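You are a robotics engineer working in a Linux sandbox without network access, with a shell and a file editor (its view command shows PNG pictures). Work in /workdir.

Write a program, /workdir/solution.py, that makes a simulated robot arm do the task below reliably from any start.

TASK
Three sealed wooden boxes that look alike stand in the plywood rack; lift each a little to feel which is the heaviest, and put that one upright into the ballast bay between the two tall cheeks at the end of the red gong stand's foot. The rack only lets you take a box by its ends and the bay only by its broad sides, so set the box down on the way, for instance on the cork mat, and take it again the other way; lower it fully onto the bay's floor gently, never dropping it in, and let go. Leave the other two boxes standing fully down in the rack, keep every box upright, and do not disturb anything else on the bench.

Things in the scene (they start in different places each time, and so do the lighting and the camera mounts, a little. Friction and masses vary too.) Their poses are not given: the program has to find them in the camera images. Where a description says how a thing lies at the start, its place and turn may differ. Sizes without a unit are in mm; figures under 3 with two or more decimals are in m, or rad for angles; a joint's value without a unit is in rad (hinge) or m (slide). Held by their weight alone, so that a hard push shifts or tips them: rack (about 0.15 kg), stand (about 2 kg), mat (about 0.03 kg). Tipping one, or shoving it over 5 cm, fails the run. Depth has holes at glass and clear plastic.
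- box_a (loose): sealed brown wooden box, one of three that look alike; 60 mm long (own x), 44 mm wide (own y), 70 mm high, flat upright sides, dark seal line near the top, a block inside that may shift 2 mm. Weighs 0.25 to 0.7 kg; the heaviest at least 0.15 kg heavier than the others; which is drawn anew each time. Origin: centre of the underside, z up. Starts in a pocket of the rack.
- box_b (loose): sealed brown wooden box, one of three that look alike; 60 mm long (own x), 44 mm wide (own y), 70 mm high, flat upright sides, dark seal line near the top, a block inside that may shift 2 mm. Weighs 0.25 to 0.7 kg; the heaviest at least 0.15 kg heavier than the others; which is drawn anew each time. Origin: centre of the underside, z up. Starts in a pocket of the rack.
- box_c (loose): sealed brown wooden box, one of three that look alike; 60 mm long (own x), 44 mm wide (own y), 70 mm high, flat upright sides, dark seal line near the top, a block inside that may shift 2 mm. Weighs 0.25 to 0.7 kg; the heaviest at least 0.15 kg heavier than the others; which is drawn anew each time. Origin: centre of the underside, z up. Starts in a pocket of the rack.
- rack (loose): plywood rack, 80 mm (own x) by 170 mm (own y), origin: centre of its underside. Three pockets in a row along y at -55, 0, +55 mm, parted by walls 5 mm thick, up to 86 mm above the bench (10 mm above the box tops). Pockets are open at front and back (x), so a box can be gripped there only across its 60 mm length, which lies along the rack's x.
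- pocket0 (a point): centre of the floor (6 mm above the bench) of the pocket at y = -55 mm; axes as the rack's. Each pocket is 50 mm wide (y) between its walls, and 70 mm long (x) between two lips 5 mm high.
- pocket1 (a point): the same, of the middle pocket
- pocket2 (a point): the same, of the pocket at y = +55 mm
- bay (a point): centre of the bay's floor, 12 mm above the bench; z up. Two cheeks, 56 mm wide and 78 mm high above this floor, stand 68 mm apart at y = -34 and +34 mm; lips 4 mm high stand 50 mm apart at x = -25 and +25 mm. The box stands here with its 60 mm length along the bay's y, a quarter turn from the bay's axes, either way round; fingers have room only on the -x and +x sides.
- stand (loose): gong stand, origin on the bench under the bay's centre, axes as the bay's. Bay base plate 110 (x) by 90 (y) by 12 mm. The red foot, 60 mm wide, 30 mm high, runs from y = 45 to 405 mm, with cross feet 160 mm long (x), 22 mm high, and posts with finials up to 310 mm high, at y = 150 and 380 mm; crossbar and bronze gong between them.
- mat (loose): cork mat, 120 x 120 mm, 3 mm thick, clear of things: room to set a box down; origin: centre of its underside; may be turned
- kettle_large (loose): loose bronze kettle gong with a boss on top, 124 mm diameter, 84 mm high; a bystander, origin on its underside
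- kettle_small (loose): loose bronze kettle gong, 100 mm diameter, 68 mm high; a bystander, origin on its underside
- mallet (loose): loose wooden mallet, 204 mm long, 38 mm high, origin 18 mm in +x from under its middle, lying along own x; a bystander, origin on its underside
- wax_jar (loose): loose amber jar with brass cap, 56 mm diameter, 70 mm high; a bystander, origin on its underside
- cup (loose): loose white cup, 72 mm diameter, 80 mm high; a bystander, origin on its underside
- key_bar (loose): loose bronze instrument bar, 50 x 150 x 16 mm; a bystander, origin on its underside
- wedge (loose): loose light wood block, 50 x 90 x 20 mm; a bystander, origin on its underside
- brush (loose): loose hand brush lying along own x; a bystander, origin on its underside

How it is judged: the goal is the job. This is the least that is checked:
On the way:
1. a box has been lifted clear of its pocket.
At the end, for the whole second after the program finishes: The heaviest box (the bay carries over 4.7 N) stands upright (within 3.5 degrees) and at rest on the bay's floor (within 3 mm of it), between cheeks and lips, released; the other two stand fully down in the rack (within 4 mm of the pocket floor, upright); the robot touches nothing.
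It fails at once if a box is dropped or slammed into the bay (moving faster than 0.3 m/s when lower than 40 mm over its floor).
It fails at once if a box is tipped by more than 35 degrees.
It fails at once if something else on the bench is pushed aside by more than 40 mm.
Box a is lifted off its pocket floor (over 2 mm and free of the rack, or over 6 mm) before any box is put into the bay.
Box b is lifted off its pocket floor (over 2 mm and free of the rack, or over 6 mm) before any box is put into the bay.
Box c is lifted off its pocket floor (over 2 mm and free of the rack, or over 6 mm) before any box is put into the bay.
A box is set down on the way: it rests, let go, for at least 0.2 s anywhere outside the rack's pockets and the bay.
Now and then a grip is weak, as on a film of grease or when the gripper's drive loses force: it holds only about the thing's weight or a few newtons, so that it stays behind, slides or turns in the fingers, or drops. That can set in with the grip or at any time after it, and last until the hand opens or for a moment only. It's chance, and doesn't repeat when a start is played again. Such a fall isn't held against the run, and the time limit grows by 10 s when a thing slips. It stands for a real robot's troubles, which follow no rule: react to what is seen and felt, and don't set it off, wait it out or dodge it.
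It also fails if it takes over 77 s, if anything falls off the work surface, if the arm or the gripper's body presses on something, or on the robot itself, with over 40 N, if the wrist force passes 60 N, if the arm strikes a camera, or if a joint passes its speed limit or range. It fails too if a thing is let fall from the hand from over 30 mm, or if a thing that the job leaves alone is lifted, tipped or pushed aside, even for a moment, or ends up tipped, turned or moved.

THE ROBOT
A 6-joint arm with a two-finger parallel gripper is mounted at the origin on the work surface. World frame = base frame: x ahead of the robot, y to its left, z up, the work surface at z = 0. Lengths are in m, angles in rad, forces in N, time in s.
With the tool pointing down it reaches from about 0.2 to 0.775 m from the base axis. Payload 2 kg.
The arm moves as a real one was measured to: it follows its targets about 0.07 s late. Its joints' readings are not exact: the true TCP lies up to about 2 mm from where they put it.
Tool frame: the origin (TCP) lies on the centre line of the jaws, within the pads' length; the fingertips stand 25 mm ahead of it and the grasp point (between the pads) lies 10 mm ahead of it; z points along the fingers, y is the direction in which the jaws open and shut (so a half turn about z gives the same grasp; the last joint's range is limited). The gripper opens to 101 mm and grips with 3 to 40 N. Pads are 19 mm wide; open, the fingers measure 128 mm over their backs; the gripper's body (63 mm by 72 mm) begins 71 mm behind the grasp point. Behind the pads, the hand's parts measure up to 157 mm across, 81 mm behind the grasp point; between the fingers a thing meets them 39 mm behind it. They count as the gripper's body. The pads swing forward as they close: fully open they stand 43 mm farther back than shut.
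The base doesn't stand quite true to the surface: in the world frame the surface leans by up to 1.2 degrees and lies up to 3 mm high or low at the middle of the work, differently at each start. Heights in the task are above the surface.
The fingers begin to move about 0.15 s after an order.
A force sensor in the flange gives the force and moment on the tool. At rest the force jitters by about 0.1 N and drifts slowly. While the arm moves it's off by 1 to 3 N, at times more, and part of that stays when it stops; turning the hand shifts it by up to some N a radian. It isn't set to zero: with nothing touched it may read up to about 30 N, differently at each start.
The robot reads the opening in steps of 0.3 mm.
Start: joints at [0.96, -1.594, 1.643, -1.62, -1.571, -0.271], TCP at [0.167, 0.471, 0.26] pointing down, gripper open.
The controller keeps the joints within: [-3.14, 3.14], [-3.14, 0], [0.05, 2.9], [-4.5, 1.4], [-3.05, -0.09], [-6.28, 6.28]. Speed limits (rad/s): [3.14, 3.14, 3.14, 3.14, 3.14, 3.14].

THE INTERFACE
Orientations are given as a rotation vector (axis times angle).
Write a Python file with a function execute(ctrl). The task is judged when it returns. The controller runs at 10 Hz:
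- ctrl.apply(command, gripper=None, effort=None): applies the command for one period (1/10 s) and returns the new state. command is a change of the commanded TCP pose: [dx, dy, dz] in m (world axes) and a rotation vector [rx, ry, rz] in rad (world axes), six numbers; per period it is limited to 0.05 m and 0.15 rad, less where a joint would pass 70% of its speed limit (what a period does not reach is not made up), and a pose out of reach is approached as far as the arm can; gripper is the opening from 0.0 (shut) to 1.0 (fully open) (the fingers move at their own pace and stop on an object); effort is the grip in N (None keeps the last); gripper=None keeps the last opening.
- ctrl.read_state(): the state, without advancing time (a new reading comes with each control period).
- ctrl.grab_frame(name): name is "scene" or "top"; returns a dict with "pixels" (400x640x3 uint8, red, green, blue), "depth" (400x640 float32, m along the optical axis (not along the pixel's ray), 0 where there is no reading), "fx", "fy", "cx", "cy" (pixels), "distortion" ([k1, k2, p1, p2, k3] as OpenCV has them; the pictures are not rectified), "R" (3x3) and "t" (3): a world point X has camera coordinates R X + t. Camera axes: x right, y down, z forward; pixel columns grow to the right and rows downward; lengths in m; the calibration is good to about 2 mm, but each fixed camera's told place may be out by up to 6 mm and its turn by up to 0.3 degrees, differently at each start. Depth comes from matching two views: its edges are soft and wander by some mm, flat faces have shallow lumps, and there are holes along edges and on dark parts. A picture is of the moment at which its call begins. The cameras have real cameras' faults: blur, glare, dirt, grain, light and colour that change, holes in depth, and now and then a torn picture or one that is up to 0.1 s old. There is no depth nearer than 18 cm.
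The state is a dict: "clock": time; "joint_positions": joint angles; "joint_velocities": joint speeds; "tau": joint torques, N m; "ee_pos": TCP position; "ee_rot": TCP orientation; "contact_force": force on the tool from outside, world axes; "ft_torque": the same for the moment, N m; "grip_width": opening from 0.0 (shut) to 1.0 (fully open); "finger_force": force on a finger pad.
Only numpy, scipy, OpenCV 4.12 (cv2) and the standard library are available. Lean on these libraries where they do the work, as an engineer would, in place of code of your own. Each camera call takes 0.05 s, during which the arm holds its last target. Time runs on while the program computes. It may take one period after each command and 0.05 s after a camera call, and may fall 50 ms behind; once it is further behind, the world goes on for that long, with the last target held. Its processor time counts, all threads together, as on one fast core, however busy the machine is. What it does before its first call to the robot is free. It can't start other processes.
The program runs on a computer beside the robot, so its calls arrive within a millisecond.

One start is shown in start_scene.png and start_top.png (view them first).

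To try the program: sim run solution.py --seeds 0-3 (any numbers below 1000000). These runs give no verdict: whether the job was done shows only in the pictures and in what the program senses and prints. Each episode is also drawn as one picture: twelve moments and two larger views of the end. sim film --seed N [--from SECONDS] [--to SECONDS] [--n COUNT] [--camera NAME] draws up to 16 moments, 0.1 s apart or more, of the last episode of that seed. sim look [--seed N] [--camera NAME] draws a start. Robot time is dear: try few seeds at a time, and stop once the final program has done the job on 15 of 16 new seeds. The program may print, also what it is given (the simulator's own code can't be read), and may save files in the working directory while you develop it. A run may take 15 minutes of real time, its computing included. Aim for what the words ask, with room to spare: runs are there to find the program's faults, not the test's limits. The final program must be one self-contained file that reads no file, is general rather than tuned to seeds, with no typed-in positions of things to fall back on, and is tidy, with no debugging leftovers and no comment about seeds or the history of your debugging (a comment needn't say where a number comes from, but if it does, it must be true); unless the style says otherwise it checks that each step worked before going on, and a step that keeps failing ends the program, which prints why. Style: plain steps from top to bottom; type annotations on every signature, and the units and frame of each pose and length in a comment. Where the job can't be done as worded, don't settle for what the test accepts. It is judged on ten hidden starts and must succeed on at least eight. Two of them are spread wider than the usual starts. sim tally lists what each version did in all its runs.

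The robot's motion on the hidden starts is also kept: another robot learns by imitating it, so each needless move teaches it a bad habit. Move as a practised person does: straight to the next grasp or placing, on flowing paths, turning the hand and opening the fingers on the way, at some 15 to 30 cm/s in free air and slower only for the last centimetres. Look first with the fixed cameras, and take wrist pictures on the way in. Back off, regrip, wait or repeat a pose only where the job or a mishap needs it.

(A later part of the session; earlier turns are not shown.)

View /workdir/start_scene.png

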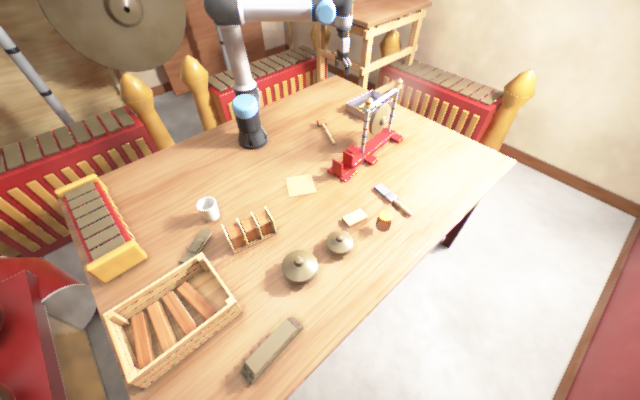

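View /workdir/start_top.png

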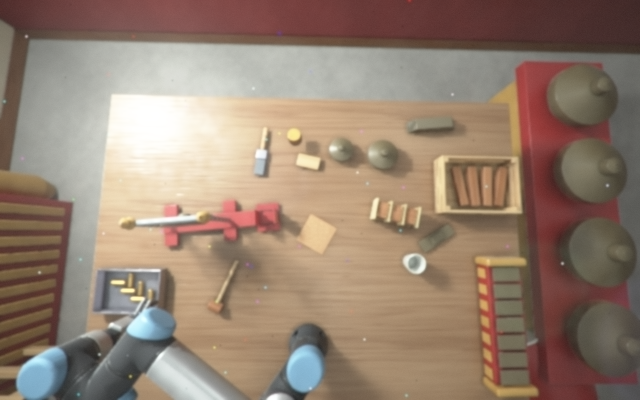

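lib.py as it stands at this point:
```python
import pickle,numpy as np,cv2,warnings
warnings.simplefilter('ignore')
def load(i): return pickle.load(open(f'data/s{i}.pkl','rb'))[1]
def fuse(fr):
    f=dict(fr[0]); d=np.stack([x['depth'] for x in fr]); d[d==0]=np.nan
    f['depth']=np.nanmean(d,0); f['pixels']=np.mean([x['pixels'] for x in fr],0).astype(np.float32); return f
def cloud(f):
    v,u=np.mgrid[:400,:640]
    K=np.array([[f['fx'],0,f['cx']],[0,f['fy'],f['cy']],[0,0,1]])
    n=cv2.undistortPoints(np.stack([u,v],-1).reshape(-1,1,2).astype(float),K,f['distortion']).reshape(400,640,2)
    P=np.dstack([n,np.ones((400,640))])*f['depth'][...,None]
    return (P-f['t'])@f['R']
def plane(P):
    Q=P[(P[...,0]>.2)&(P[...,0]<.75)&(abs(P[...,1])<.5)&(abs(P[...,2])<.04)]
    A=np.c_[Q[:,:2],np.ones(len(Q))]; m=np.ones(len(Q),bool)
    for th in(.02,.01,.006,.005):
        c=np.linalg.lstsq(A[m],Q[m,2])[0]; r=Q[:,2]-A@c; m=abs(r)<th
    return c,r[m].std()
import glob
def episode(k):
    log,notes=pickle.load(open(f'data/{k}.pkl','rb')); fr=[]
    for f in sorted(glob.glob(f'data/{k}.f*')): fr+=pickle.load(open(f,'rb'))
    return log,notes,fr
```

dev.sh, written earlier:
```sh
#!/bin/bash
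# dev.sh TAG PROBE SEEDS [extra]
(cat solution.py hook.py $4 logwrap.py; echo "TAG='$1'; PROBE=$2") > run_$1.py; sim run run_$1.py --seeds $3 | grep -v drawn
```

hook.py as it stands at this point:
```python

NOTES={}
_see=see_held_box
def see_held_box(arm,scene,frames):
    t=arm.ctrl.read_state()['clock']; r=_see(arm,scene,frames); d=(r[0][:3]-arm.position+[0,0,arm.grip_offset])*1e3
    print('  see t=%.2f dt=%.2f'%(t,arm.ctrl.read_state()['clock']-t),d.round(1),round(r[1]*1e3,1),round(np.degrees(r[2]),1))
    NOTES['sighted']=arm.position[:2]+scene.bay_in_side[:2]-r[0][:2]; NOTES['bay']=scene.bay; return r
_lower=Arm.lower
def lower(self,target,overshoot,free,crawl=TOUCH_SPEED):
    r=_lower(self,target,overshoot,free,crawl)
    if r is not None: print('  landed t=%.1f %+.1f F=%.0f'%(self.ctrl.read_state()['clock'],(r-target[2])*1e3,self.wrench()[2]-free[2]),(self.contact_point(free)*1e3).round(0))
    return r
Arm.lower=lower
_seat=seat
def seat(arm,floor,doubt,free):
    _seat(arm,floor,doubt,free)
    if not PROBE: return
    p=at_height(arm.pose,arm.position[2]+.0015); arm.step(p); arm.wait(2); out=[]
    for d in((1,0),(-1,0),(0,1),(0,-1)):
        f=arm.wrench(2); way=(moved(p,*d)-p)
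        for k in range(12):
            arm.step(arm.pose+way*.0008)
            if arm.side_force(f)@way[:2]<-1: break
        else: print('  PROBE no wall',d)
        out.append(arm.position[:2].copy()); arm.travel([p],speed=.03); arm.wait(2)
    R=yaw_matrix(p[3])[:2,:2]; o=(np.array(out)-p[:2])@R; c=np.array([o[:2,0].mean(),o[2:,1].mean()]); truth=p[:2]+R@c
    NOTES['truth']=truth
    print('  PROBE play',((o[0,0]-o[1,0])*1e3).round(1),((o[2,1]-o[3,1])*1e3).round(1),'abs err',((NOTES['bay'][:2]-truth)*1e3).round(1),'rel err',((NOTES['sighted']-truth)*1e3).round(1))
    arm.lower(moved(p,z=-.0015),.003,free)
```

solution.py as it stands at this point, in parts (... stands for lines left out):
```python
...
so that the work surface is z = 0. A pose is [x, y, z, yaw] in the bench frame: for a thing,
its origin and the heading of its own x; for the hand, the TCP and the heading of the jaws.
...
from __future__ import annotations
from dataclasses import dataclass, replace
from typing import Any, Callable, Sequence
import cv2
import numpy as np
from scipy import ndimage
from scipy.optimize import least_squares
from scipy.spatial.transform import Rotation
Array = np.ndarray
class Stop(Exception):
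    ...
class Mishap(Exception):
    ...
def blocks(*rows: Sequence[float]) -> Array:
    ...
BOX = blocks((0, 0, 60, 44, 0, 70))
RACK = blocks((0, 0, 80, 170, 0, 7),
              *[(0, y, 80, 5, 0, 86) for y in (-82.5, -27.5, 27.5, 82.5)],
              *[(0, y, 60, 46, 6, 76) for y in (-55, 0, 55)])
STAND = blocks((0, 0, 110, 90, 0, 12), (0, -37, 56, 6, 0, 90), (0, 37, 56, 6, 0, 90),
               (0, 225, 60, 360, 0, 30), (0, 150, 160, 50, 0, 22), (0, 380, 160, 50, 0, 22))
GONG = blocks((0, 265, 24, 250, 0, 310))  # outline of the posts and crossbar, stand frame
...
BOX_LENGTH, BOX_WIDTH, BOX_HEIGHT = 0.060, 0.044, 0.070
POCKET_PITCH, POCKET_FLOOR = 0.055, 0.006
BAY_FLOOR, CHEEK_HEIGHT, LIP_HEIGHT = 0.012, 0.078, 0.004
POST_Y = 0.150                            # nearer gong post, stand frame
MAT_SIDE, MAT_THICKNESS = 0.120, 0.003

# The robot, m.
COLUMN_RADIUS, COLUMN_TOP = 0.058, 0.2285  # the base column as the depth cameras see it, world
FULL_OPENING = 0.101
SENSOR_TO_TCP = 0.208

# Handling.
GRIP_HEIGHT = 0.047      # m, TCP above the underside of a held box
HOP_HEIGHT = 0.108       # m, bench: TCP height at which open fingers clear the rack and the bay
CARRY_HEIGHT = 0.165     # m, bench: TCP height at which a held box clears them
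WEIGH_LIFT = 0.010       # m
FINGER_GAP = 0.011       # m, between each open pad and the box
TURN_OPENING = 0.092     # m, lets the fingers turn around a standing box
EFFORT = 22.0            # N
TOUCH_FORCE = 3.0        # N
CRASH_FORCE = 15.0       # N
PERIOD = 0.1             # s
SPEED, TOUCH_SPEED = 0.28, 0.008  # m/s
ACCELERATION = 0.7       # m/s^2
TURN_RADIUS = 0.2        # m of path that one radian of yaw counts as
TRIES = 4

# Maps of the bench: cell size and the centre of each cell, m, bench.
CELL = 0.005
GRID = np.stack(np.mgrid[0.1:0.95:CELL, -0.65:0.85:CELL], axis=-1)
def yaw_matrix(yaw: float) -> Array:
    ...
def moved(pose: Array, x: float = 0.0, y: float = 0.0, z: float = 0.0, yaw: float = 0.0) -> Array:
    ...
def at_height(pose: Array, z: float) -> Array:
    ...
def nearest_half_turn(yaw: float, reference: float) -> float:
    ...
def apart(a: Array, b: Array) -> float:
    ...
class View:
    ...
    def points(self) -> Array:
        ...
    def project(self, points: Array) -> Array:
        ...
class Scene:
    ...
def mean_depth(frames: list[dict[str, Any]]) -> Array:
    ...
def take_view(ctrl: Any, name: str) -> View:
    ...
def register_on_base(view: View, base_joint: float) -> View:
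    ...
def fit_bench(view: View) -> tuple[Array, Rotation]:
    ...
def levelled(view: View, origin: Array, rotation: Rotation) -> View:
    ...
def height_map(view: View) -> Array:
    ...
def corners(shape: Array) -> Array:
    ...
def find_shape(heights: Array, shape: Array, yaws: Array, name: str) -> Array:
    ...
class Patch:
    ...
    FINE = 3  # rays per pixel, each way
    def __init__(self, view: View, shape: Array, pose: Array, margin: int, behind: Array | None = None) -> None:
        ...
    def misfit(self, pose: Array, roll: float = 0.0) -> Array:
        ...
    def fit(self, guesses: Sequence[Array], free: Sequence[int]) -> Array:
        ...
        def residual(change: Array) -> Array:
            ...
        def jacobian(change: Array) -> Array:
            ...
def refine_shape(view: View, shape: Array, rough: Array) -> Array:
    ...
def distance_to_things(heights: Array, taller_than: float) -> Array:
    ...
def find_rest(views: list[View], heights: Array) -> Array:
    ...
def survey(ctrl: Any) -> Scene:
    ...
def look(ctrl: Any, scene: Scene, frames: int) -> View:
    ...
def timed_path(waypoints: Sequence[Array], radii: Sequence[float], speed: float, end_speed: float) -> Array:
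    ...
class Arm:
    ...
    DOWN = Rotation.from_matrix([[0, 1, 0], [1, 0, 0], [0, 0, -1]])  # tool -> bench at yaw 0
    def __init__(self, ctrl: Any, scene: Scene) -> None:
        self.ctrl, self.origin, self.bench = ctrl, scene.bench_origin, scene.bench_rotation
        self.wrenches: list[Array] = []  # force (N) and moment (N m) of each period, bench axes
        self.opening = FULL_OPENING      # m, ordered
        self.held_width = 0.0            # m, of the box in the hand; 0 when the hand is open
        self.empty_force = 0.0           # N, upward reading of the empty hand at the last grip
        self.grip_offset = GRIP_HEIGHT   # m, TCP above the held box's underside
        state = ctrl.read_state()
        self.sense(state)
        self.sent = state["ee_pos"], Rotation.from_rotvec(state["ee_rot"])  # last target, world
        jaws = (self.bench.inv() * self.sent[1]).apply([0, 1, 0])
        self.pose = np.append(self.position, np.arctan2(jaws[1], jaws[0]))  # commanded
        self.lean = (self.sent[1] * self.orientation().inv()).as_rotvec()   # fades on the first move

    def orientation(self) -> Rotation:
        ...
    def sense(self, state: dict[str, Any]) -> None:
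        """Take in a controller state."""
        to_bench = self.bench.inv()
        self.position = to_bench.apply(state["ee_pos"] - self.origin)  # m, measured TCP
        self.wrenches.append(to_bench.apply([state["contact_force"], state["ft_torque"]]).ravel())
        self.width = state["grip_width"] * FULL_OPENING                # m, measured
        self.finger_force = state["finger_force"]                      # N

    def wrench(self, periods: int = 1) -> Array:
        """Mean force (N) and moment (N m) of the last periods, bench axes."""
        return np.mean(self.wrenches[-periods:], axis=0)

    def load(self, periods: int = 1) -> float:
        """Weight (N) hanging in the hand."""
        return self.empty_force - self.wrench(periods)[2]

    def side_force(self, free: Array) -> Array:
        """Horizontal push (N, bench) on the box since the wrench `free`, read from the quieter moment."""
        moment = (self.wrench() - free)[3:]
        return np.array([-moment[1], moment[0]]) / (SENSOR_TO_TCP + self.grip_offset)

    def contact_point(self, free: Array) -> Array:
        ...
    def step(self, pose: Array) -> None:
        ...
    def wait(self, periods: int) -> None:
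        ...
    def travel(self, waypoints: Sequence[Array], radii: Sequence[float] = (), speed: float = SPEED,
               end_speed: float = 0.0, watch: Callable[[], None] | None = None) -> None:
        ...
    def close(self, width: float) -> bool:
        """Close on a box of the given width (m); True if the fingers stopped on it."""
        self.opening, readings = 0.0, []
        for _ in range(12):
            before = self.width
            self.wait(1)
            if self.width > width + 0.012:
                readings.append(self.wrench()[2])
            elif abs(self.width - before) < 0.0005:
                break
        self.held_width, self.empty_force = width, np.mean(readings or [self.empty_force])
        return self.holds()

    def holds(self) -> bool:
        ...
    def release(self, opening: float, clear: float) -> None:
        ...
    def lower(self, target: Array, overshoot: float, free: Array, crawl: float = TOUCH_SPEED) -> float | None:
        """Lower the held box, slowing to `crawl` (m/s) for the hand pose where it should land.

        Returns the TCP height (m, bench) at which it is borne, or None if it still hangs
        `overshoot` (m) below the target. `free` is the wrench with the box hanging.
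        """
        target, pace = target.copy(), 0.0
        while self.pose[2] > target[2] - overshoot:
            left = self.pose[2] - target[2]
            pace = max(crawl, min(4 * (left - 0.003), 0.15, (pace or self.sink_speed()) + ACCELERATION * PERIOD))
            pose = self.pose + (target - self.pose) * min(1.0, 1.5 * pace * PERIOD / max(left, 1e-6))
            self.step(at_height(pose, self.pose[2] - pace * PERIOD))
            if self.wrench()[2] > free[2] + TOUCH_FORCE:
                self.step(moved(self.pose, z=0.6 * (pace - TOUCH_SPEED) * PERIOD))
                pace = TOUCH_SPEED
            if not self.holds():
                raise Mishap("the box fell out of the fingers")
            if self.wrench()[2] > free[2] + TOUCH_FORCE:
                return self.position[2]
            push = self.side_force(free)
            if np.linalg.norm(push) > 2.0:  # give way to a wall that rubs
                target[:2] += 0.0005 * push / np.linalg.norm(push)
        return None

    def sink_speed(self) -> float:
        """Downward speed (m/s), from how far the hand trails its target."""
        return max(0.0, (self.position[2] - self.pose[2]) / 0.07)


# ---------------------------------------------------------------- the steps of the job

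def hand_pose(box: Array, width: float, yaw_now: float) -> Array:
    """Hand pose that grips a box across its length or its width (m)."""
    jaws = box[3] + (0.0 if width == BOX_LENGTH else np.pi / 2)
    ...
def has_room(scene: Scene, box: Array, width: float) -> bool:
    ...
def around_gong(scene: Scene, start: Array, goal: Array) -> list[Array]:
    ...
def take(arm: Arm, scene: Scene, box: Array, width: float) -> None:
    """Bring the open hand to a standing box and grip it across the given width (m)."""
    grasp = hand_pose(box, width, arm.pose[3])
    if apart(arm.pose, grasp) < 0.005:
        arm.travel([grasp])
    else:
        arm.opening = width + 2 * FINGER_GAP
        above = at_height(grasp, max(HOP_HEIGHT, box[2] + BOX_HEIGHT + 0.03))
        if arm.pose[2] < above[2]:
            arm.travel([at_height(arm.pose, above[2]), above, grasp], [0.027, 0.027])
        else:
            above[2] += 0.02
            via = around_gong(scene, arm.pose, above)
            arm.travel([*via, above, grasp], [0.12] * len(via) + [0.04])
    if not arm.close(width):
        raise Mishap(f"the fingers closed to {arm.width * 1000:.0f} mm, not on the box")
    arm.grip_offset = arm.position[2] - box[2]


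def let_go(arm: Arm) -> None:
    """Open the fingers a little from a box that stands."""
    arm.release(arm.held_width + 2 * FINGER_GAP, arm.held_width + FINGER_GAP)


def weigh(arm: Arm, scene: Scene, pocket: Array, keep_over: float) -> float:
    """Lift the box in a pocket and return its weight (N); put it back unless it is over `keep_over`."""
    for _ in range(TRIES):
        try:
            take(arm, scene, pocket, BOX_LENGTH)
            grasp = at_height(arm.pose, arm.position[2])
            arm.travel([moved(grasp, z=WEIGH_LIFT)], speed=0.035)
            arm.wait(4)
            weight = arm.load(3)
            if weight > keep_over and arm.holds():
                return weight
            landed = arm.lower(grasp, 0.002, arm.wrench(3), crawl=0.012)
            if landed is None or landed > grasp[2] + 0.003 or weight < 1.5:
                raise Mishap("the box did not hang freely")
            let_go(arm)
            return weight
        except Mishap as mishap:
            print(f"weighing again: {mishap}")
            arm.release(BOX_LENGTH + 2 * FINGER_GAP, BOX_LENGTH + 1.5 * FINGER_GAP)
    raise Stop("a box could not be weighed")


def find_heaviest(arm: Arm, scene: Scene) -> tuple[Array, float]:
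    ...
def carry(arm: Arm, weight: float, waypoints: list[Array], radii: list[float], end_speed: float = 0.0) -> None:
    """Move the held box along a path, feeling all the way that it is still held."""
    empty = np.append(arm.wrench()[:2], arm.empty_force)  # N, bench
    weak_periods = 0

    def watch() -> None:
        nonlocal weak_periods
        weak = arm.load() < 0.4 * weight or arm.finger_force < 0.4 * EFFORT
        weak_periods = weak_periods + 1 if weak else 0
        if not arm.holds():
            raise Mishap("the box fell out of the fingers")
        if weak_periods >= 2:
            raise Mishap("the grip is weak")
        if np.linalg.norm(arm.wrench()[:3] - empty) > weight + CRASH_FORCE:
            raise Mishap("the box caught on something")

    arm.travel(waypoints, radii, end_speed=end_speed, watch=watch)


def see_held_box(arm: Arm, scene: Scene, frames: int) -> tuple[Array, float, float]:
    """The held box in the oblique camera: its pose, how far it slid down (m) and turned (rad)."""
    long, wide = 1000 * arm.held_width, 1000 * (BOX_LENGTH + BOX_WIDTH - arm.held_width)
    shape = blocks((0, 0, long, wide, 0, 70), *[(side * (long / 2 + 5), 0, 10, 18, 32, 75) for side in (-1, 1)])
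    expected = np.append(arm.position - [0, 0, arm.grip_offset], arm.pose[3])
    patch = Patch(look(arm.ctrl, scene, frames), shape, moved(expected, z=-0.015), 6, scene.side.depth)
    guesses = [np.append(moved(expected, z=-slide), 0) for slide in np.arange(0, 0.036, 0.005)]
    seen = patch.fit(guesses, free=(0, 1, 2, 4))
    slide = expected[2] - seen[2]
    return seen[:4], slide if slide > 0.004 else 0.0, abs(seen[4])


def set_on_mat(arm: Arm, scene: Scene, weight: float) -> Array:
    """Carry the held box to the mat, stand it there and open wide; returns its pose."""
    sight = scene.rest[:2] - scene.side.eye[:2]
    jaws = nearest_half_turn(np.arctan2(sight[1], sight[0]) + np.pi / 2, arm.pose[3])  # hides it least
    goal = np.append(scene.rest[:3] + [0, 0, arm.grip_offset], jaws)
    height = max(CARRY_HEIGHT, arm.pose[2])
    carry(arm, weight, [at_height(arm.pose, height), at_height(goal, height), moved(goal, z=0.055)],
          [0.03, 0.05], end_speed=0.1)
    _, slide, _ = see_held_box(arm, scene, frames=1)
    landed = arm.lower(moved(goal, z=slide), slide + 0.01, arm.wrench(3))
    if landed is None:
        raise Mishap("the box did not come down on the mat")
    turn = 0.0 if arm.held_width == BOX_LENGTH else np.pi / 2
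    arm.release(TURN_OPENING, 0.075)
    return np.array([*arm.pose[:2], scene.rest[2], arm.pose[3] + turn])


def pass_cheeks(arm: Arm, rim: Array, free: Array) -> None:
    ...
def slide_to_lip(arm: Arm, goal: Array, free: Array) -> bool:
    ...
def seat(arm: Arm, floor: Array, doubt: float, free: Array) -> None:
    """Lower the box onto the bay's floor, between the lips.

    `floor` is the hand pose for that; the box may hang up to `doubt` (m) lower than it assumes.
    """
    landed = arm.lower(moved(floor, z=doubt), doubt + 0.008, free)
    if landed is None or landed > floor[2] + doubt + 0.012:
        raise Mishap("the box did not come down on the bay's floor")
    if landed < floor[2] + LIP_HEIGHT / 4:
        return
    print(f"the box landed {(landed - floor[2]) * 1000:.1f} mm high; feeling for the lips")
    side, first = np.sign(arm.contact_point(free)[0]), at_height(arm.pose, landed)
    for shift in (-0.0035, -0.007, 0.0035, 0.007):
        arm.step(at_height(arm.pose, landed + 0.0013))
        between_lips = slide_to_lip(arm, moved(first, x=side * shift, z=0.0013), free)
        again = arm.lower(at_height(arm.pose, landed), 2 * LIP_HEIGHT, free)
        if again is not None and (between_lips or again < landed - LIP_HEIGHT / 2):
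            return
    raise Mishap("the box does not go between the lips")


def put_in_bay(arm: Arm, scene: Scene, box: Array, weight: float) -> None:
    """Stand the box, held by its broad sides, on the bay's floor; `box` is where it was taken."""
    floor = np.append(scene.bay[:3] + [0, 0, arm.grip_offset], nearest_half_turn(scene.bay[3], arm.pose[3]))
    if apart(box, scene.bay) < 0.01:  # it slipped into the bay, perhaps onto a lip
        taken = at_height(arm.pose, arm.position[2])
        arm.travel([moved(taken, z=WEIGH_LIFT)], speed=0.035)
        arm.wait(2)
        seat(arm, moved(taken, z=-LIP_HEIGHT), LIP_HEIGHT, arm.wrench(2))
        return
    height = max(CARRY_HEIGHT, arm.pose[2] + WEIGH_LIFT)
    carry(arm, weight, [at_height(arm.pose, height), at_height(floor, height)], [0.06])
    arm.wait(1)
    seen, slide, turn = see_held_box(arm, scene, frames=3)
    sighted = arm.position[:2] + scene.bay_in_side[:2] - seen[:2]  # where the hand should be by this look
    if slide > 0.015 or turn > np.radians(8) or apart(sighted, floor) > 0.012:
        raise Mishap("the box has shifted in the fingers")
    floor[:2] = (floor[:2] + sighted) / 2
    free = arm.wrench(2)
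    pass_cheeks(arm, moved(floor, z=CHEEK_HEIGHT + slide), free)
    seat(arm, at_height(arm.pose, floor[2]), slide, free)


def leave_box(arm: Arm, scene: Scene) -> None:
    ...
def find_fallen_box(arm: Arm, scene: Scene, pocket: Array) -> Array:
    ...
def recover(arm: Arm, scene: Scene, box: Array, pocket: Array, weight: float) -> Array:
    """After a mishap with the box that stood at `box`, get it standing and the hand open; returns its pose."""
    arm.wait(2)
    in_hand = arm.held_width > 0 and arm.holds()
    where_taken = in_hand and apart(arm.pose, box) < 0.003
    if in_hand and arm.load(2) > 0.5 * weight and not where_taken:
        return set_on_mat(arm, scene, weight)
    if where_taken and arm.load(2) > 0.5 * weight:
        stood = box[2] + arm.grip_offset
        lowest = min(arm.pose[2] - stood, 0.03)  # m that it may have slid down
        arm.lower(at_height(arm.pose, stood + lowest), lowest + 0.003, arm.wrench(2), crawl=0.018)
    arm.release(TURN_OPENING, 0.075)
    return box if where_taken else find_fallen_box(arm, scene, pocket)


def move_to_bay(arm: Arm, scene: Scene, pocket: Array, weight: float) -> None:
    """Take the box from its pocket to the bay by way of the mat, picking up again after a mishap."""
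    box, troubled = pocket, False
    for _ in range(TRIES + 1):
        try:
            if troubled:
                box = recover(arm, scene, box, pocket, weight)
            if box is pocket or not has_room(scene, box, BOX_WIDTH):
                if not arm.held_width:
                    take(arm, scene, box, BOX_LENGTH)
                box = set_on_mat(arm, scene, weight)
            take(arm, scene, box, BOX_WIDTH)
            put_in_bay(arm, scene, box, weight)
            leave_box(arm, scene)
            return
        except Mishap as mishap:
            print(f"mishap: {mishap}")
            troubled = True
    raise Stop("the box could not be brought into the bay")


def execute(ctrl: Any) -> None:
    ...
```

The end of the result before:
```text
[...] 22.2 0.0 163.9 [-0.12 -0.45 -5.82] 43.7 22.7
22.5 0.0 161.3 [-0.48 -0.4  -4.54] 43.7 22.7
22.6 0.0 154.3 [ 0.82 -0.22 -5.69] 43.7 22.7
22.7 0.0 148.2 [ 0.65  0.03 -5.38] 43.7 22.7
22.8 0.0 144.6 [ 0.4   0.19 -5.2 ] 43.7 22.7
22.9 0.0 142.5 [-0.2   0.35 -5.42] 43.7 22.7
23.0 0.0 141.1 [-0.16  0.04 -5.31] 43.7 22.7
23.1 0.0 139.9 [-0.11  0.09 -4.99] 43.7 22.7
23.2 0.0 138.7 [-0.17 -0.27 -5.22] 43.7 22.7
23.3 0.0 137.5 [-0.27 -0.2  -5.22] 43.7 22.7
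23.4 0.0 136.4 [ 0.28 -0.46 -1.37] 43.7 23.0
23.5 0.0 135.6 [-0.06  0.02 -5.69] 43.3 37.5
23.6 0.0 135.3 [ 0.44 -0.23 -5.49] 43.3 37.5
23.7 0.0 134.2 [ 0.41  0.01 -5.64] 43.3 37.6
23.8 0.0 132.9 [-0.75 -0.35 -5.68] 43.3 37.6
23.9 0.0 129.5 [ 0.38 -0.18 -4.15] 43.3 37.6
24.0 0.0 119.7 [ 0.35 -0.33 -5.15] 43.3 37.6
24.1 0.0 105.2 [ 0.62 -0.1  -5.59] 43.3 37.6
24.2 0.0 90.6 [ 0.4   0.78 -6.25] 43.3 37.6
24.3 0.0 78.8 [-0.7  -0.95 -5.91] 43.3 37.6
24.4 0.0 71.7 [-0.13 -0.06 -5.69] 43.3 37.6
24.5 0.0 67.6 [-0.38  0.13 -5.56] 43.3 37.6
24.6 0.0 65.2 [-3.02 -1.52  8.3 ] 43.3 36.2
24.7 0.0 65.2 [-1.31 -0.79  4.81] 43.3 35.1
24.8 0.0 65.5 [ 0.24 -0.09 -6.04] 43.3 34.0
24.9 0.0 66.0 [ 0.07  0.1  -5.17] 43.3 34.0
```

```bash
cd /workdir; cat > t7.py <<'E'
import glob,sys,types
from lib import *
import solution as S
np.set_printoptions(precision=1,suppress=True,linewidth=200)
class C:
    def __init__(s,fr): s.fr=list(fr)
    def read_state(s): return {'joint_positions':[.96]}
    def grab_frame(s,n): return s.fr.pop(0)[2]
base=S.STAND.copy()
lips=S.blocks((27.5,0,5,68,12,16),(-27.5,0,5,68,12,16))
posts=S.blocks((0,150,22,22,0,280),(0,380,22,22,0,280))
VAR={'base':base,'lips':np.vstack([base,lips]),'lips+post':np.vstack([base,lips,posts]),'near':np.vstack([base[:3],S.blocks((0,115,60,140,0,30)),base[4:5],lips])}
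out={v:[] for v in VAR}
for f in sorted(glob.glob('data/a_*.pkl')):
    log,N,fr=episode(f[5:-4]); c=C(fr)
    views=[S.register_on_base(S.take_view(c,n),.96) for n in('top','scene')]; B=[S.fit_bench(v) for v in views]; views=[S.levelled(v,*b) for v,b in zip(views,B)]
    side_off=N['sighted']-S.refine_shape(views[1],base,S.at_height(N['bay'],0))[:2]
    for v,M in VAR.items():
        b=[S.refine_shape(w,M,S.at_height(N['bay'],0))[:2] for w in views]
        out[v].append(np.r_[b[0]-N['truth'],b[1]-N['truth'],b[1]+side_off-N['truth'],((b[0]+b[1])/2+b[1]+side_off)/2-N['truth']]*1e3)
for v in VAR: print(v,'top/side/rel/fused mean',np.mean(out[v],0),'sd',np.std(out[v],0))
E
OMP_NUM_THREADS=1 python t7.py
```

```text
base top/side/rel/fused mean [-1.4 -1.9 -0.6 -1.3 -0.9 -0.1 -1.  -0.9] sd [0.6 1.9 1.2 2.4 1.  1.5 0.7 1.5]
lips top/side/rel/fused mean [-1.4 -1.9 -0.6 -1.3 -0.9 -0.1 -1.  -0.9] sd [0.6 1.9 1.2 2.4 1.  1.5 0.7 1.5]
lips+post top/side/rel/fused mean [-1.7 -1.5 -0.2 -0.8 -0.6  0.4 -0.8 -0.4] sd [0.7 1.9 1.4 2.3 1.2 1.5 0.8 1.5]
near top/side/rel/fused mean [-1.5 -1.8 -0.7 -1.  -1.1  0.2 -1.1 -0.6] sd [0.7 1.9 1.3 2.4 1.  1.4 0.7 1.4]
```

```bash
cd /workdir; python - <<'E'
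s=open('solution.py').read()
def rep(a,b):
    global s
    assert s.count(a)==1,(a,s.count(a)); s=s.replace(a,b)
rep('''self.wrenches: list[Array] = []  # force (N) and moment (N m) of each period, bench axes''','''self.readings: list[Array] = []  # one per period, see feel()''')
rep('''        self.wrenches.append(to_bench.apply([state["contact_force"], state["ft_torque"]]).ravel())
''','''        wrench = to_bench.apply([state["contact_force"], state["ft_torque"]])
        self.readings.append(np.append(wrench, state["finger_force"]))
''')
rep('''        self.finger_force = state["finger_force"]                      # N
''','')
rep('''    def wrench(self, periods: int = 1) -> Array:
        """Mean force (N) and moment (N m) of the last periods, bench axes."""
        return np.mean(self.wrenches[-periods:], axis=0)''','''    def feel(self, periods: int = 1) -> Array:
        """Force (3, N), moment (3, N m), both in bench axes, and finger force (N): mean of the last periods."""
        return np.mean(self.readings[-periods:], axis=0)''')
s=s.replace('.wrench(','.feel(')
rep("since the wrench `free`","since the reading `free`")
rep("(self.feel() - free)[3:]","(self.feel() - free)[3:6]")
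rep('''        fx, fy, fz, mx, my, _ = self.feel() - free
''','''        for _ in range(3):  # a firmer press gives a clearer reading
            self.step(moved(self.pose, z=-0.0002 if self.feel()[2] - free[2] < 12 else 0.0))
        fx, fy, fz, mx, my = (self.feel(2) - free)[:5]
''')
rep('''        self.opening, readings = 0.0, []''','''        self.opening, empty = 0.0, []''')
rep("readings.append(self.feel()[2])","empty.append(self.feel()[2])")
rep("np.mean(readings or [self.empty_force])","np.mean(empty or [self.empty_force])")
rep('''`free` is the wrench with the box hanging.
        """
        target, pace = target.copy(), 0.0
''','''`free` is the reading with the box hanging.
        """
        target, jolted = target.copy(), False
        pace = max(0.0, (self.position[2] - self.pose[2]) / LAG)  # m/s
''')
rep('''            pace = max(crawl, min(4 * (left - 0.003), 0.15, (pace or self.sink_speed()) + ACCELERATION * PERIOD))
''','''            pace = max(crawl, min(4 * (left - 0.003), 0.15, pace + ACCELERATION * PERIOD))
            if jolted or abs(self.feel()[6] - free[6]) > 1.5:  # it may have slid, and land early
                pace = min(pace, max(CAREFUL_SPEED, 4 * (left - MAX_SLIDE)))
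''')
rep('''                pace = TOUCH_SPEED
''','''                pace, jolted = 0.0, True
''')
rep('''
    def sink_speed(self) -> float:
        """Downward speed (m/s), from how far the hand trails its target."""
        return max(0.0, (self.position[2] - self.pose[2]) / 0.07)
''','')
rep('''SENSOR_TO_TCP = 0.208
''','''SENSOR_TO_TCP = 0.208
LAG = 0.07  # s by which the arm trails its target
''')
rep('''WEIGH_LIFT = 0.010       # m
''','''WEIGH_LIFT = 0.010       # m
MAX_SLIDE = 0.035        # m that a box can slide down and still be between the pads
''')
rep('''SPEED, TOUCH_SPEED = 0.28, 0.008  # m/s''','''SPEED, CAREFUL_SPEED, TOUCH_SPEED = 0.28, 0.018, 0.008  # m/s''')
rep("np.arange(0, 0.036, 0.005)","np.linspace(0, MAX_SLIDE, 8)")
rep('''    weak_periods = 0

''','''    start, weak_periods = arm.pose, 0

''')
rep('''        weak = arm.load() < 0.4 * weight or arm.finger_force < 0.4 * EFFORT
''','''        lifting_off = apart(arm.pose, arm.taken_at) < 0.001 and arm.pose[2] < arm.taken_at[2] + 0.05
        weak = arm.load() < 0.4 * weight or (lifting_off and arm.feel()[6] < 0.4 * EFFORT)
''')
rep("    start, weak_periods = arm.pose, 0\n","    weak_periods = 0\n")
rep('''        self.lean = (self.sent''','''        self.taken_at = self.pose                                           # at the last grip
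        self.lean = (self.sent''')
rep('''        return self.holds()

''','''        self.taken_at = at_height(self.pose, self.position[2])
        return self.holds()

''')
rep("arm.grip_offset = arm.position[2] - box[2]","arm.grip_offset = arm.taken_at[2] - box[2]")
rep('''            grasp = at_height(arm.pose, arm.position[2])
            arm.travel([moved(grasp, z=WEIGH_LIFT)], speed=0.035)
            arm.wait(4)
            weight = arm.load(3)
''','''            weight = heft(arm)
''')
rep('''arm.lower(grasp, 0.002, arm.feel(3), crawl=0.012)
            if landed is None or landed > grasp[2] + 0.003''','''arm.lower(arm.taken_at, 0.002, arm.feel(3), crawl=0.012)
            if landed is None or landed > arm.taken_at[2] + 0.003''')
rep('''def weigh(arm''','''def heft(arm: Arm) -> float:
    """Lift the gripped box a little, hold it still and return the weight (N) felt."""
    arm.travel([moved(arm.pose, z=WEIGH_LIFT)], speed=0.035)
    arm.wait(4)
    return arm.load(3)


def weigh(arm''')
rep('''def set_on_mat(arm: Arm, scene: Scene, weight: float) -> Array:
    """Carry the held box to the mat, stand it there and open wide; returns its pose."""''','''def set_on_mat(arm: Arm, scene: Scene, weight: float, height: float = CARRY_HEIGHT) -> Array:
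    """Carry the held box to the mat at a TCP height (m, bench), stand it there and open; returns its pose."""''')
rep('''    height = max(CARRY_HEIGHT, arm.pose[2])
''','''    height = max(height, arm.pose[2] + WEIGH_LIFT)
''')
rep("landed > floor[2] + doubt + 0.012:","landed > floor[2] + MAX_SLIDE:")
rep('''        arm.step(at_height(arm.pose, landed + 0.0013))
''','''        arm.step(at_height(arm.pose, landed + 0.0013))
        arm.wait(1)
        if arm.feel()[2] > free[2] + TOUCH_FORCE:
            raise Mishap("the box does not come up with the hand")
''')
rep('''        taken = at_height(arm.pose, arm.position[2])
        arm.travel([moved(taken, z=WEIGH_LIFT)], speed=0.035)
        arm.wait(2)
        seat(arm, moved(taken, z=-LIP_HEIGHT), LIP_HEIGHT, arm.feel(2))
''','''        if heft(arm) < 0.5 * weight:
            raise Mishap("the grip is weak")
        seat(arm, moved(arm.taken_at, z=-LIP_HEIGHT), LIP_HEIGHT, arm.feel(3))
''')
a=s.index("    arm.wait(2)\n    in_hand"); b=s.index("def move_to_bay")
s=s[:a]+'''    arm.wait(2)
    in_hand = arm.held_width > 0 and arm.holds()
    if in_hand and apart(arm.pose, arm.taken_at) < 0.001:  # still over its place: put it back
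        if arm.load(2) > 0.5 * weight:
            slide = np.clip(arm.pose[2] - arm.taken_at[2], 0, MAX_SLIDE)
            arm.lower(moved(arm.taken_at, z=slide), slide + 0.003, arm.feel(2), crawl=CAREFUL_SPEED)
        arm.release(TURN_OPENING, 0.075)
        return box
    if in_hand and (arm.load(2) > 0.5 * weight or heft(arm) > 0.5 * weight):
        return set_on_mat(arm, scene, weight, CARRY_HEIGHT + MAX_SLIDE)
    arm.release(TURN_OPENING, 0.075)
    return find_fallen_box(arm, scene, pocket)


'''+s[b:]
open('solution.py','w').write(s)
E
sed -i 's/\.wrench(/.feel(/g' hook.py
cat > inj.py <<'E'

# dev fault injection, chosen per start
_survey=survey; _carry=carry; PLAN={}
def survey(ctrl):
    sc=_survey(ctrl); PLAN['m']=MODE; print('  MODE',MODE,'rest',sc.rest.round(3),'bay',sc.bay.round(3))
    if MODE[0]=='aim':
        d=np.array([*MODE[1],0,0])/1e3; sc.bay=sc.bay+d; sc.bay_in_side=sc.bay_in_side+d
    return sc
def find_heaviest(arm,scene):
    return scene.pockets[1],weigh(arm,scene,scene.pockets[1],0)
_step=Arm.step
def step(self,pose):
    m=PLAN['m']
    if m[0]=='drop' and self.held_width==m[1] and 'done' not in PLAN and eval(m[2],globals(),{'p':pose,'a':self,'d':apart(pose,self.taken_at)}):
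        PLAN['done']=m[3]; print('  INJECT',self.ctrl.read_state()['clock'],pose.round(3))
    if PLAN.get('done',0)>0:
        PLAN['done']-=1; o=self.opening; self.opening=m[1]+.003; _step(self,pose); self.opening=o
    else: _step(self,pose)
Arm.step=step
_ffb=find_fallen_box
def find_fallen_box(arm,scene,pocket):
    r=_ffb(arm,scene,pocket); print('  found',r.round(3),r is pocket); return r
E
cat > inj.sh <<'E'
#!/bin/bash
# inj.sh NAME SEED MODE
(cat inj.py; echo "MODE=$3") > inj_$1.py; ./dev.sh $1 0 $2 inj_$1.py | grep -v 'printed:\|1 run'
E
chmod +x inj.sh
./inj.sh i1 20 "('aim',(5.5,7))"; ./inj.sh i2 21 "('aim',(-4,-6))"; ./inj.sh i3 22 "('drop',.06,'d>.11',2)"; ./inj.sh i4 23 "('drop',.044,'d>.1 and p[2]<.125',2)"
```

```text
seed 20: ran (25.98 s, 0.68 s of it while the program computed)
  peaks (forces smoothed over 0.04 s; joint_speed as a share of its limit): {'wrist_N': 13.49, 'joint_speed': 0.42}
      MODE ('aim', (5.5, 7)) rest [0.505 0.07  0.003 0.   ] bay [ 0.511  0.199  0.012 -0.01 ]
      see t=7.88 dt=0.05 [ 1.2 -2.5  1.4] 0.0 0.6
      landed t=9.3 +0.4 F=16 [-2. 18.]
      see t=13.93 dt=0.15 [ 3.7  0.9 -0.1] 0.0 2.3
      landed t=15.2 +0.1 F=14 [-23.  20.]
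    the box met a cheek; moving over
      landed t=18.2 +4.3 F=11 [-2. -3.]
    the box landed 4.3 mm high; feeling for the lips
      landed t=19.7 +0.0 F=10 [-7. -4.]
      landed t=20.9 +0.0 F=10 [-11.   1.]
      landed t=23.3 -3.9 F=10 [-26.   6.]
    done: the heaviest box stands in the bay
    LOG i1_081035
seed 21: ran (24.77 s, 0.88 s of it while the program computed)
  peaks (forces smoothed over 0.04 s; joint_speed as a share of its limit): {'wrist_N': 21.11, 'joint_speed': 0.42}
      MODE ('aim', (-4, -6)) rest [ 0.475 -0.1    0.003  0.   ] bay [0.559 0.074 0.012 0.102]
      see t=8.57 dt=0.05 [-0.  -1.8  1. ] 0.0 3.8
      landed t=10.0 +0.4 F=13 [-13.   8.]
      see t=14.72 dt=0.15 [-1.2 -3.1  1.8] 0.0 0.2
      landed t=15.8 +4.8 F=14 [-36. -36.]
    the box met a cheek; moving over
      landed t=20.1 +8.8 F=21 [-42.  -5.]
    the box landed 8.8 mm high; feeling for the lips
      landed t=22.1 -3.8 F=13 [-55.  -3.]
    done: the heaviest box stands in the bay
    LOG i2_063564
seed 22: ran (10.88 s, 1.03 s of it while the program computed)
  peaks (forces smoothed over 0.04 s; joint_speed as a share of its limit): {'wrist_N': 4.26, 'joint_speed': 0.29}
      MODE ('drop', 0.06, 'd>.11', 2) rest [0.465 0.045 0.003 0.   ] bay [0.593 0.317 0.012 0.114]
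      INJECT 7.6333 [ 0.479 -0.1    0.165  0.418]
    mishap: the grip is weak
    stopped: the box has fallen over
    LOG i3_045035
seed 23: ran (26.51 s, 0.56 s of it while the program computed)
  peaks (forces smoothed over 0.04 s; joint_speed as a share of its limit): {'wrist_N': 23.61, 'joint_speed': 0.42}
      MODE ('drop', 0.044, 'd>.1 and p[2]<.125', 2) rest [ 0.43  -0.015  0.003  0.   ] bay [0.575 0.131 0.012 0.126]
      see t=8.86 dt=0.05 [-3.4  0.   0.4] 0.0 0.2
      landed t=10.1 +2.0 F=16 [-2. 35.]
      see t=14.91 dt=0.15 [-0.4 -3.3  2.4] 0.0 0.4
      INJECT 16.3583 [0.574 0.133 0.112 0.126]
    mishap: the box fell out of the fingers
      found [0.575 0.131 0.012 1.697] False
      landed t=22.2 -0.0 F=10 [-21.  -6.]
    the box landed 4.0 mm high; feeling for the lips
      landed t=23.8 -0.0 F=9 [-31.   2.]
    done: the heaviest box stands in the bay
    LOG i4_075134
```

```bash
cd /workdir; sim film --seed 22 --from 7.5 --to 9 --n 6 --camera scene; cat > t8.py <<'E'
import pickle,numpy as np
np.set_printoptions(precision=2,suppress=True,linewidth=200)
for k,a,b in(('i1_081035',17.6,21.2),('i2_063564',19.6,20.8)):
    print(k); log,N=pickle.load(open(f'data/{k}.pkl','rb')); W0=None
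    for c,g,e,s in log:
        if a<s['clock']<b:
            W=np.r_[s['contact_force'],s['ft_torque']]; W0=W if W0 is None else W0
            print('%.1f'%s['clock'],s['ee_pos']*1e3,W-W0,round(s['finger_force'],1))
E
python t8.py
```

```text
picture: /workdir/pics/part_0_22.png
i1_081035
17.7 [515.45 202.17  70.27] [0. 0. 0. 0. 0. 0.] 22.0
17.8 [515.58 202.11  65.96] [-1.06 -0.29 -0.34 -0.   -0.01  0.  ] 22.0
17.9 [515.62 202.08  63.38] [-0.5  -0.38 -0.19 -0.   -0.01 -0.01] 22.0
18.0 [515.67 202.06  61.84] [-0.54 -0.09  0.21 -0.01 -0.01  0.  ] 22.0
18.1 [515.91 202.08  61.15] [-3.1  -0.81  8.53 -0.07  0.48 -0.04] 22.9
18.2 [516.15 202.13  61.1 ] [-3.87 -0.33 10.38 -0.11  0.69 -0.05] 23.2
18.3 [516.16 202.14  61.08] [-4.13 -0.54 11.72 -0.15  0.76 -0.04] 23.2
18.4 [516.24 202.14  61.07] [-4.52 -0.56 12.43 -0.14  0.88 -0.05] 23.3
18.5 [516.23 202.15  61.06] [-4.51 -0.26 12.39 -0.14  0.85 -0.03] 23.3
18.6 [516.23 202.14  61.06] [-4.42 -0.57 12.33 -0.14  0.85 -0.04] 23.3
18.7 [516.23 202.15  61.07] [-4.46 -0.54 12.35 -0.14  0.87 -0.03] 23.3
18.8 [516.23 202.14  61.05] [-4.35 -0.31 12.5  -0.15  0.86 -0.02] 23.3
18.9 [515.96 202.1   61.38] [-1.02  0.04 -0.99 -0.01  0.04 -0.  ] 22.0
19.0 [515.76 202.08  62.11] [-0.03  0.3  -0.51  0.02 -0.01 -0.01] 22.0
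19.1 [516.07 202.06  62.12] [-0.43  0.45 -0.23  0.01 -0.    0.  ] 22.0
19.2 [516.89 202.06  62.1 ] [-0.51  0.03 -0.36 -0.01  0.    0.01] 22.0
19.3 [517.78 202.05  62.12] [-0.31  0.24 -0.19 -0.   -0.01  0.01] 22.0
19.4 [518.64 202.03  62.1 ] [-1.05  0.18 -0.52 -0.    0.02  0.01] 22.0
19.5 [519.22 202.03  61.83] [-1.4   0.02 -0.35 -0.   -0.01  0.01] 22.0
19.6 [519.36 202.03  61.22] [-2.55  0.02  7.22 -0.05  0.4  -0.  ] 22.8
19.7 [519.6  202.1   61.16] [-3.31 -0.3   9.23 -0.07  0.56 -0.01] 23.0
19.8 [519.65 202.1   61.16] [-3.47 -0.16 10.45 -0.09  0.67 -0.03] 23.1
19.9 [519.75 202.11  61.13] [-4.52 -0.24 12.97 -0.14  0.91 -0.01] 23.4
20.0 [519.77 202.11  61.09] [-4.55 -0.41 13.76 -0.14  0.96 -0.05] 23.5
20.1 [519.48 202.08  61.41] [-1.2   0.5  -0.26 -0.01  0.03  0.  ] 22.0
20.2 [519.25 202.04  62.14] [-1.21  0.12  0.    0.02 -0.01 -0.01] 22.0
20.3 [519.56 202.01  62.15] [-1.54  0.55 -0.24  0.02  0.03  0.01] 22.0
20.4 [520.4  202.01  62.14] [-1.4   0.05 -0.38  0.01 -0.    0.01] 22.0
20.5 [521.28 202.    62.15] [-1.2   0.07 -0.1  -0.    0.01 -0.01] 22.0
20.6 [522.15 202.    62.15] [-1.66 -0.09 -0.05 -0.01 -0.01 -0.01] 22.0
20.7 [522.72 202.    61.87] [-1.44 -0.69 -0.38  0.01 -0.01 -0.03] 22.0
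20.8 [522.86 201.98  61.26] [-2.77 -0.72  6.67 -0.05  0.44 -0.02] 22.8
20.9 [523.12 202.04  61.22] [-3.65 -0.65  9.05 -0.08  0.58 -0.03] 23.0
21.0 [523.13 202.05  61.19] [-4.02 -0.72 10.49 -0.09  0.73 -0.04] 23.1
21.1 [523.23 202.09  61.16] [-4.45 -0.56 12.73 -0.13  0.95 -0.04] 23.4
21.2 [523.27 202.07  61.14] [-4.53 -0.78 13.53 -0.16  1.01 -0.05] 23.5
i2_063564
19.7 [556.33  73.93  76.59] [0. 0. 0. 0. 0. 0.] 30.8
19.8 [556.3   73.91  74.78] [ 0.18  0.61  1.01 -0.    0.02  0.01] 30.8
19.9 [556.28  73.9   72.98] [ 0.02  0.31  0.53  0.01  0.   -0.02] 30.8
20.0 [556.58  73.85  71.81] [-4.14  1.07 21.4   0.12  2.16 -0.04] 32.7
20.1 [556.92  73.83  71.79] [-4.35  1.07 20.69  0.1   2.03 -0.04] 32.1
20.2 [556.89  73.83  71.87] [-3.09  1.21 16.92  0.08  1.4  -0.03] 31.7
20.3 [556.9   73.84  71.86] [-3.3   1.23 17.02  0.08  1.44 -0.04] 31.7
20.4 [556.88  73.84  71.85] [-3.38  1.04 17.23  0.09  1.44 -0.03] 31.7
20.5 [556.9   73.82  71.88] [-3.28  0.94 17.1   0.08  1.43 -0.03] 31.7
20.6 [556.88  73.84  71.86] [-3.33  0.9  17.03  0.08  1.44 -0.05] 31.7
20.7 [556.89  73.83  71.86] [-3.21  1.19 17.19  0.07  1.44 -0.04] 31.7
20.8 [556.64  73.87  72.24] [-0.36  0.68 -0.39  0.04 -0.05 -0.03] 29.9
```

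View /workdir/pics/part_0_22.png

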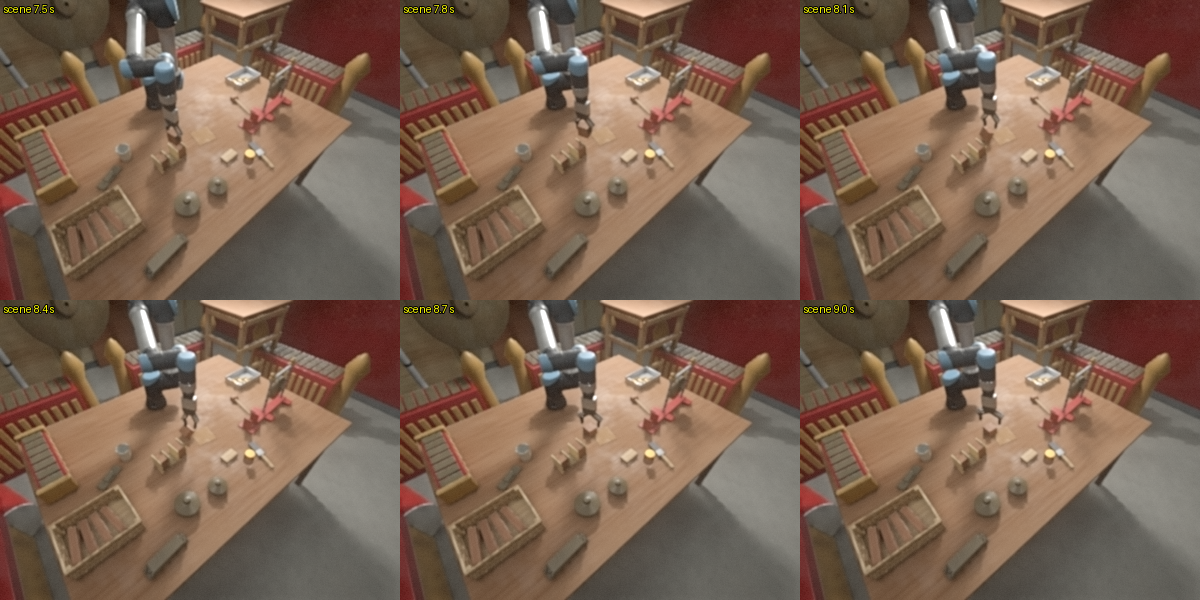

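```bash
cd /workdir; python - <<'E'
s=open('solution.py').read()
def rep(a,b):
    global s
    assert s.count(a)==1,(a,s.count(a)); s=s.replace(a,b)
rep("SENSOR_TO_TCP = 0.208\n","SENSOR_TO_TCP = 0.25  # lever between the force and moment readings\n")
rep('''        for _ in range(3):  # a firmer''','''        free = np.mean([r for r in self.readings if r[2] < free[2] + TOUCH_FORCE / 2][-3:], axis=0)  # less drift
        for _ in range(3):  # a firmer''')
open('solution.py','w').write(s)
h=open('hook.py').read().replace(",(self.contact_point(free)*1e3).round(0))",")")
h+='''
_cp=Arm.contact_point
def cp(self,free):
    r=_cp(self,free); print('  cop',(r*1e3).round(0)); return r
Arm.contact_point=cp
'''
open('hook.py','w').write(h)
E
./inj.sh i1 20 "('aim',(5.5,0))" & ./inj.sh i2 24 "('drop',.044,'d>.04',2)" > l2 & ./inj.sh i3 25 "('drop',.06,'p[2]>.09',2)" > l3 &  ./inj.sh i4 26 "('drop',.06,'d>.14',2)" > l4; wait; cat l2 l3 l4
```

```text
seed 20: ran (21.52 s, 0.72 s of it while the program computed)
  peaks (forces smoothed over 0.04 s; joint_speed as a share of its limit): {'wrist_N': 13.49, 'joint_speed': 0.42}
      MODE ('aim', (5.5, 0)) rest [0.505 0.07  0.003 0.   ] bay [ 0.511  0.199  0.012 -0.01 ]
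      see t=7.92 dt=0.05 [1.5 0.9 1.2] 0.0 1.9
      landed t=9.4 +0.4 F=17
      see t=13.68 dt=0.15 [ 3.5 -2.1  0.9] 0.0 0.7
      landed t=17.4 +7.5 F=8
    the box landed 7.5 mm high; feeling for the lips
      cop [24. 10.]
      landed t=19.1 -3.9 F=11
    done: the heaviest box stands in the bay
    LOG i1_081035
seed 24: ran (26.38 s, 0.83 s of it while the program computed)
  peaks (forces smoothed over 0.04 s; joint_speed as a share of its limit): {'wrist_N': 11.12, 'joint_speed': 0.42}
      MODE ('drop', 0.044, 'd>.04', 2) rest [0.58  0.1   0.003 0.   ] bay [0.459 0.219 0.012 0.097]
      see t=9.33 dt=0.05 [1.5 1.  1.7] 0.0 0.3
      landed t=10.8 +0.2 F=10
      INJECT 14.1833 [ 0.547  0.132  0.165 -0.603]
    mishap: the grip is weak
      found [5.68e-01 1.97e-01 2.00e-03 2.19e+00] False
      see t=19.83 dt=0.15 [ 1.1 -1.3  2.6] 0.0 1.8
      landed t=22.7 +1.2 F=15
    the box landed 1.2 mm high; feeling for the lips
      cop [ 4. 16.]
      landed t=24.0 +0.1 F=12
    done: the heaviest box stands in the bay
    LOG i2_051277
seed 25: ran (24.04 s, 0.79 s of it while the program computed)
  peaks (forces smoothed over 0.04 s; joint_speed as a share of its limit): {'wrist_N': 25.92, 'joint_speed': 0.42}
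      MODE ('drop', 0.06, 'p[2]>.09', 2) rest [0.42  0.065 0.003 0.   ] bay [0.605 0.208 0.012 0.038]
      INJECT 6.3917 [ 0.547 -0.182  0.094 -0.076]
    mishap: the grip is weak
      found [ 0.547 -0.182  0.006 -0.076] True
      see t=12.54 dt=0.05 [-1.1  0.6  1.7] 0.0 0.4
      landed t=14.1 -0.2 F=27
      see t=18.69 dt=0.15 [ 2.1 -1.8  1.2] 0.0 2.0
      landed t=21.6 +0.2 F=9
    done: the heaviest box stands in the bay
    LOG i3_051998
seed 26: ran (10.97 s, 0.82 s of it while the program computed)
  peaks (forces smoothed over 0.04 s; joint_speed as a share of its limit): {'wrist_N': 4.42, 'joint_speed': 0.27}
      MODE ('drop', 0.06, 'd>.14', 2) rest [0.465 0.065 0.003 0.   ] bay [ 0.606  0.138  0.012 -0.103]
      INJECT 7.725 [ 0.562 -0.088  0.165  0.429]
    mishap: the grip is weak
    stopped: the box has fallen over
    LOG i4_063738
```

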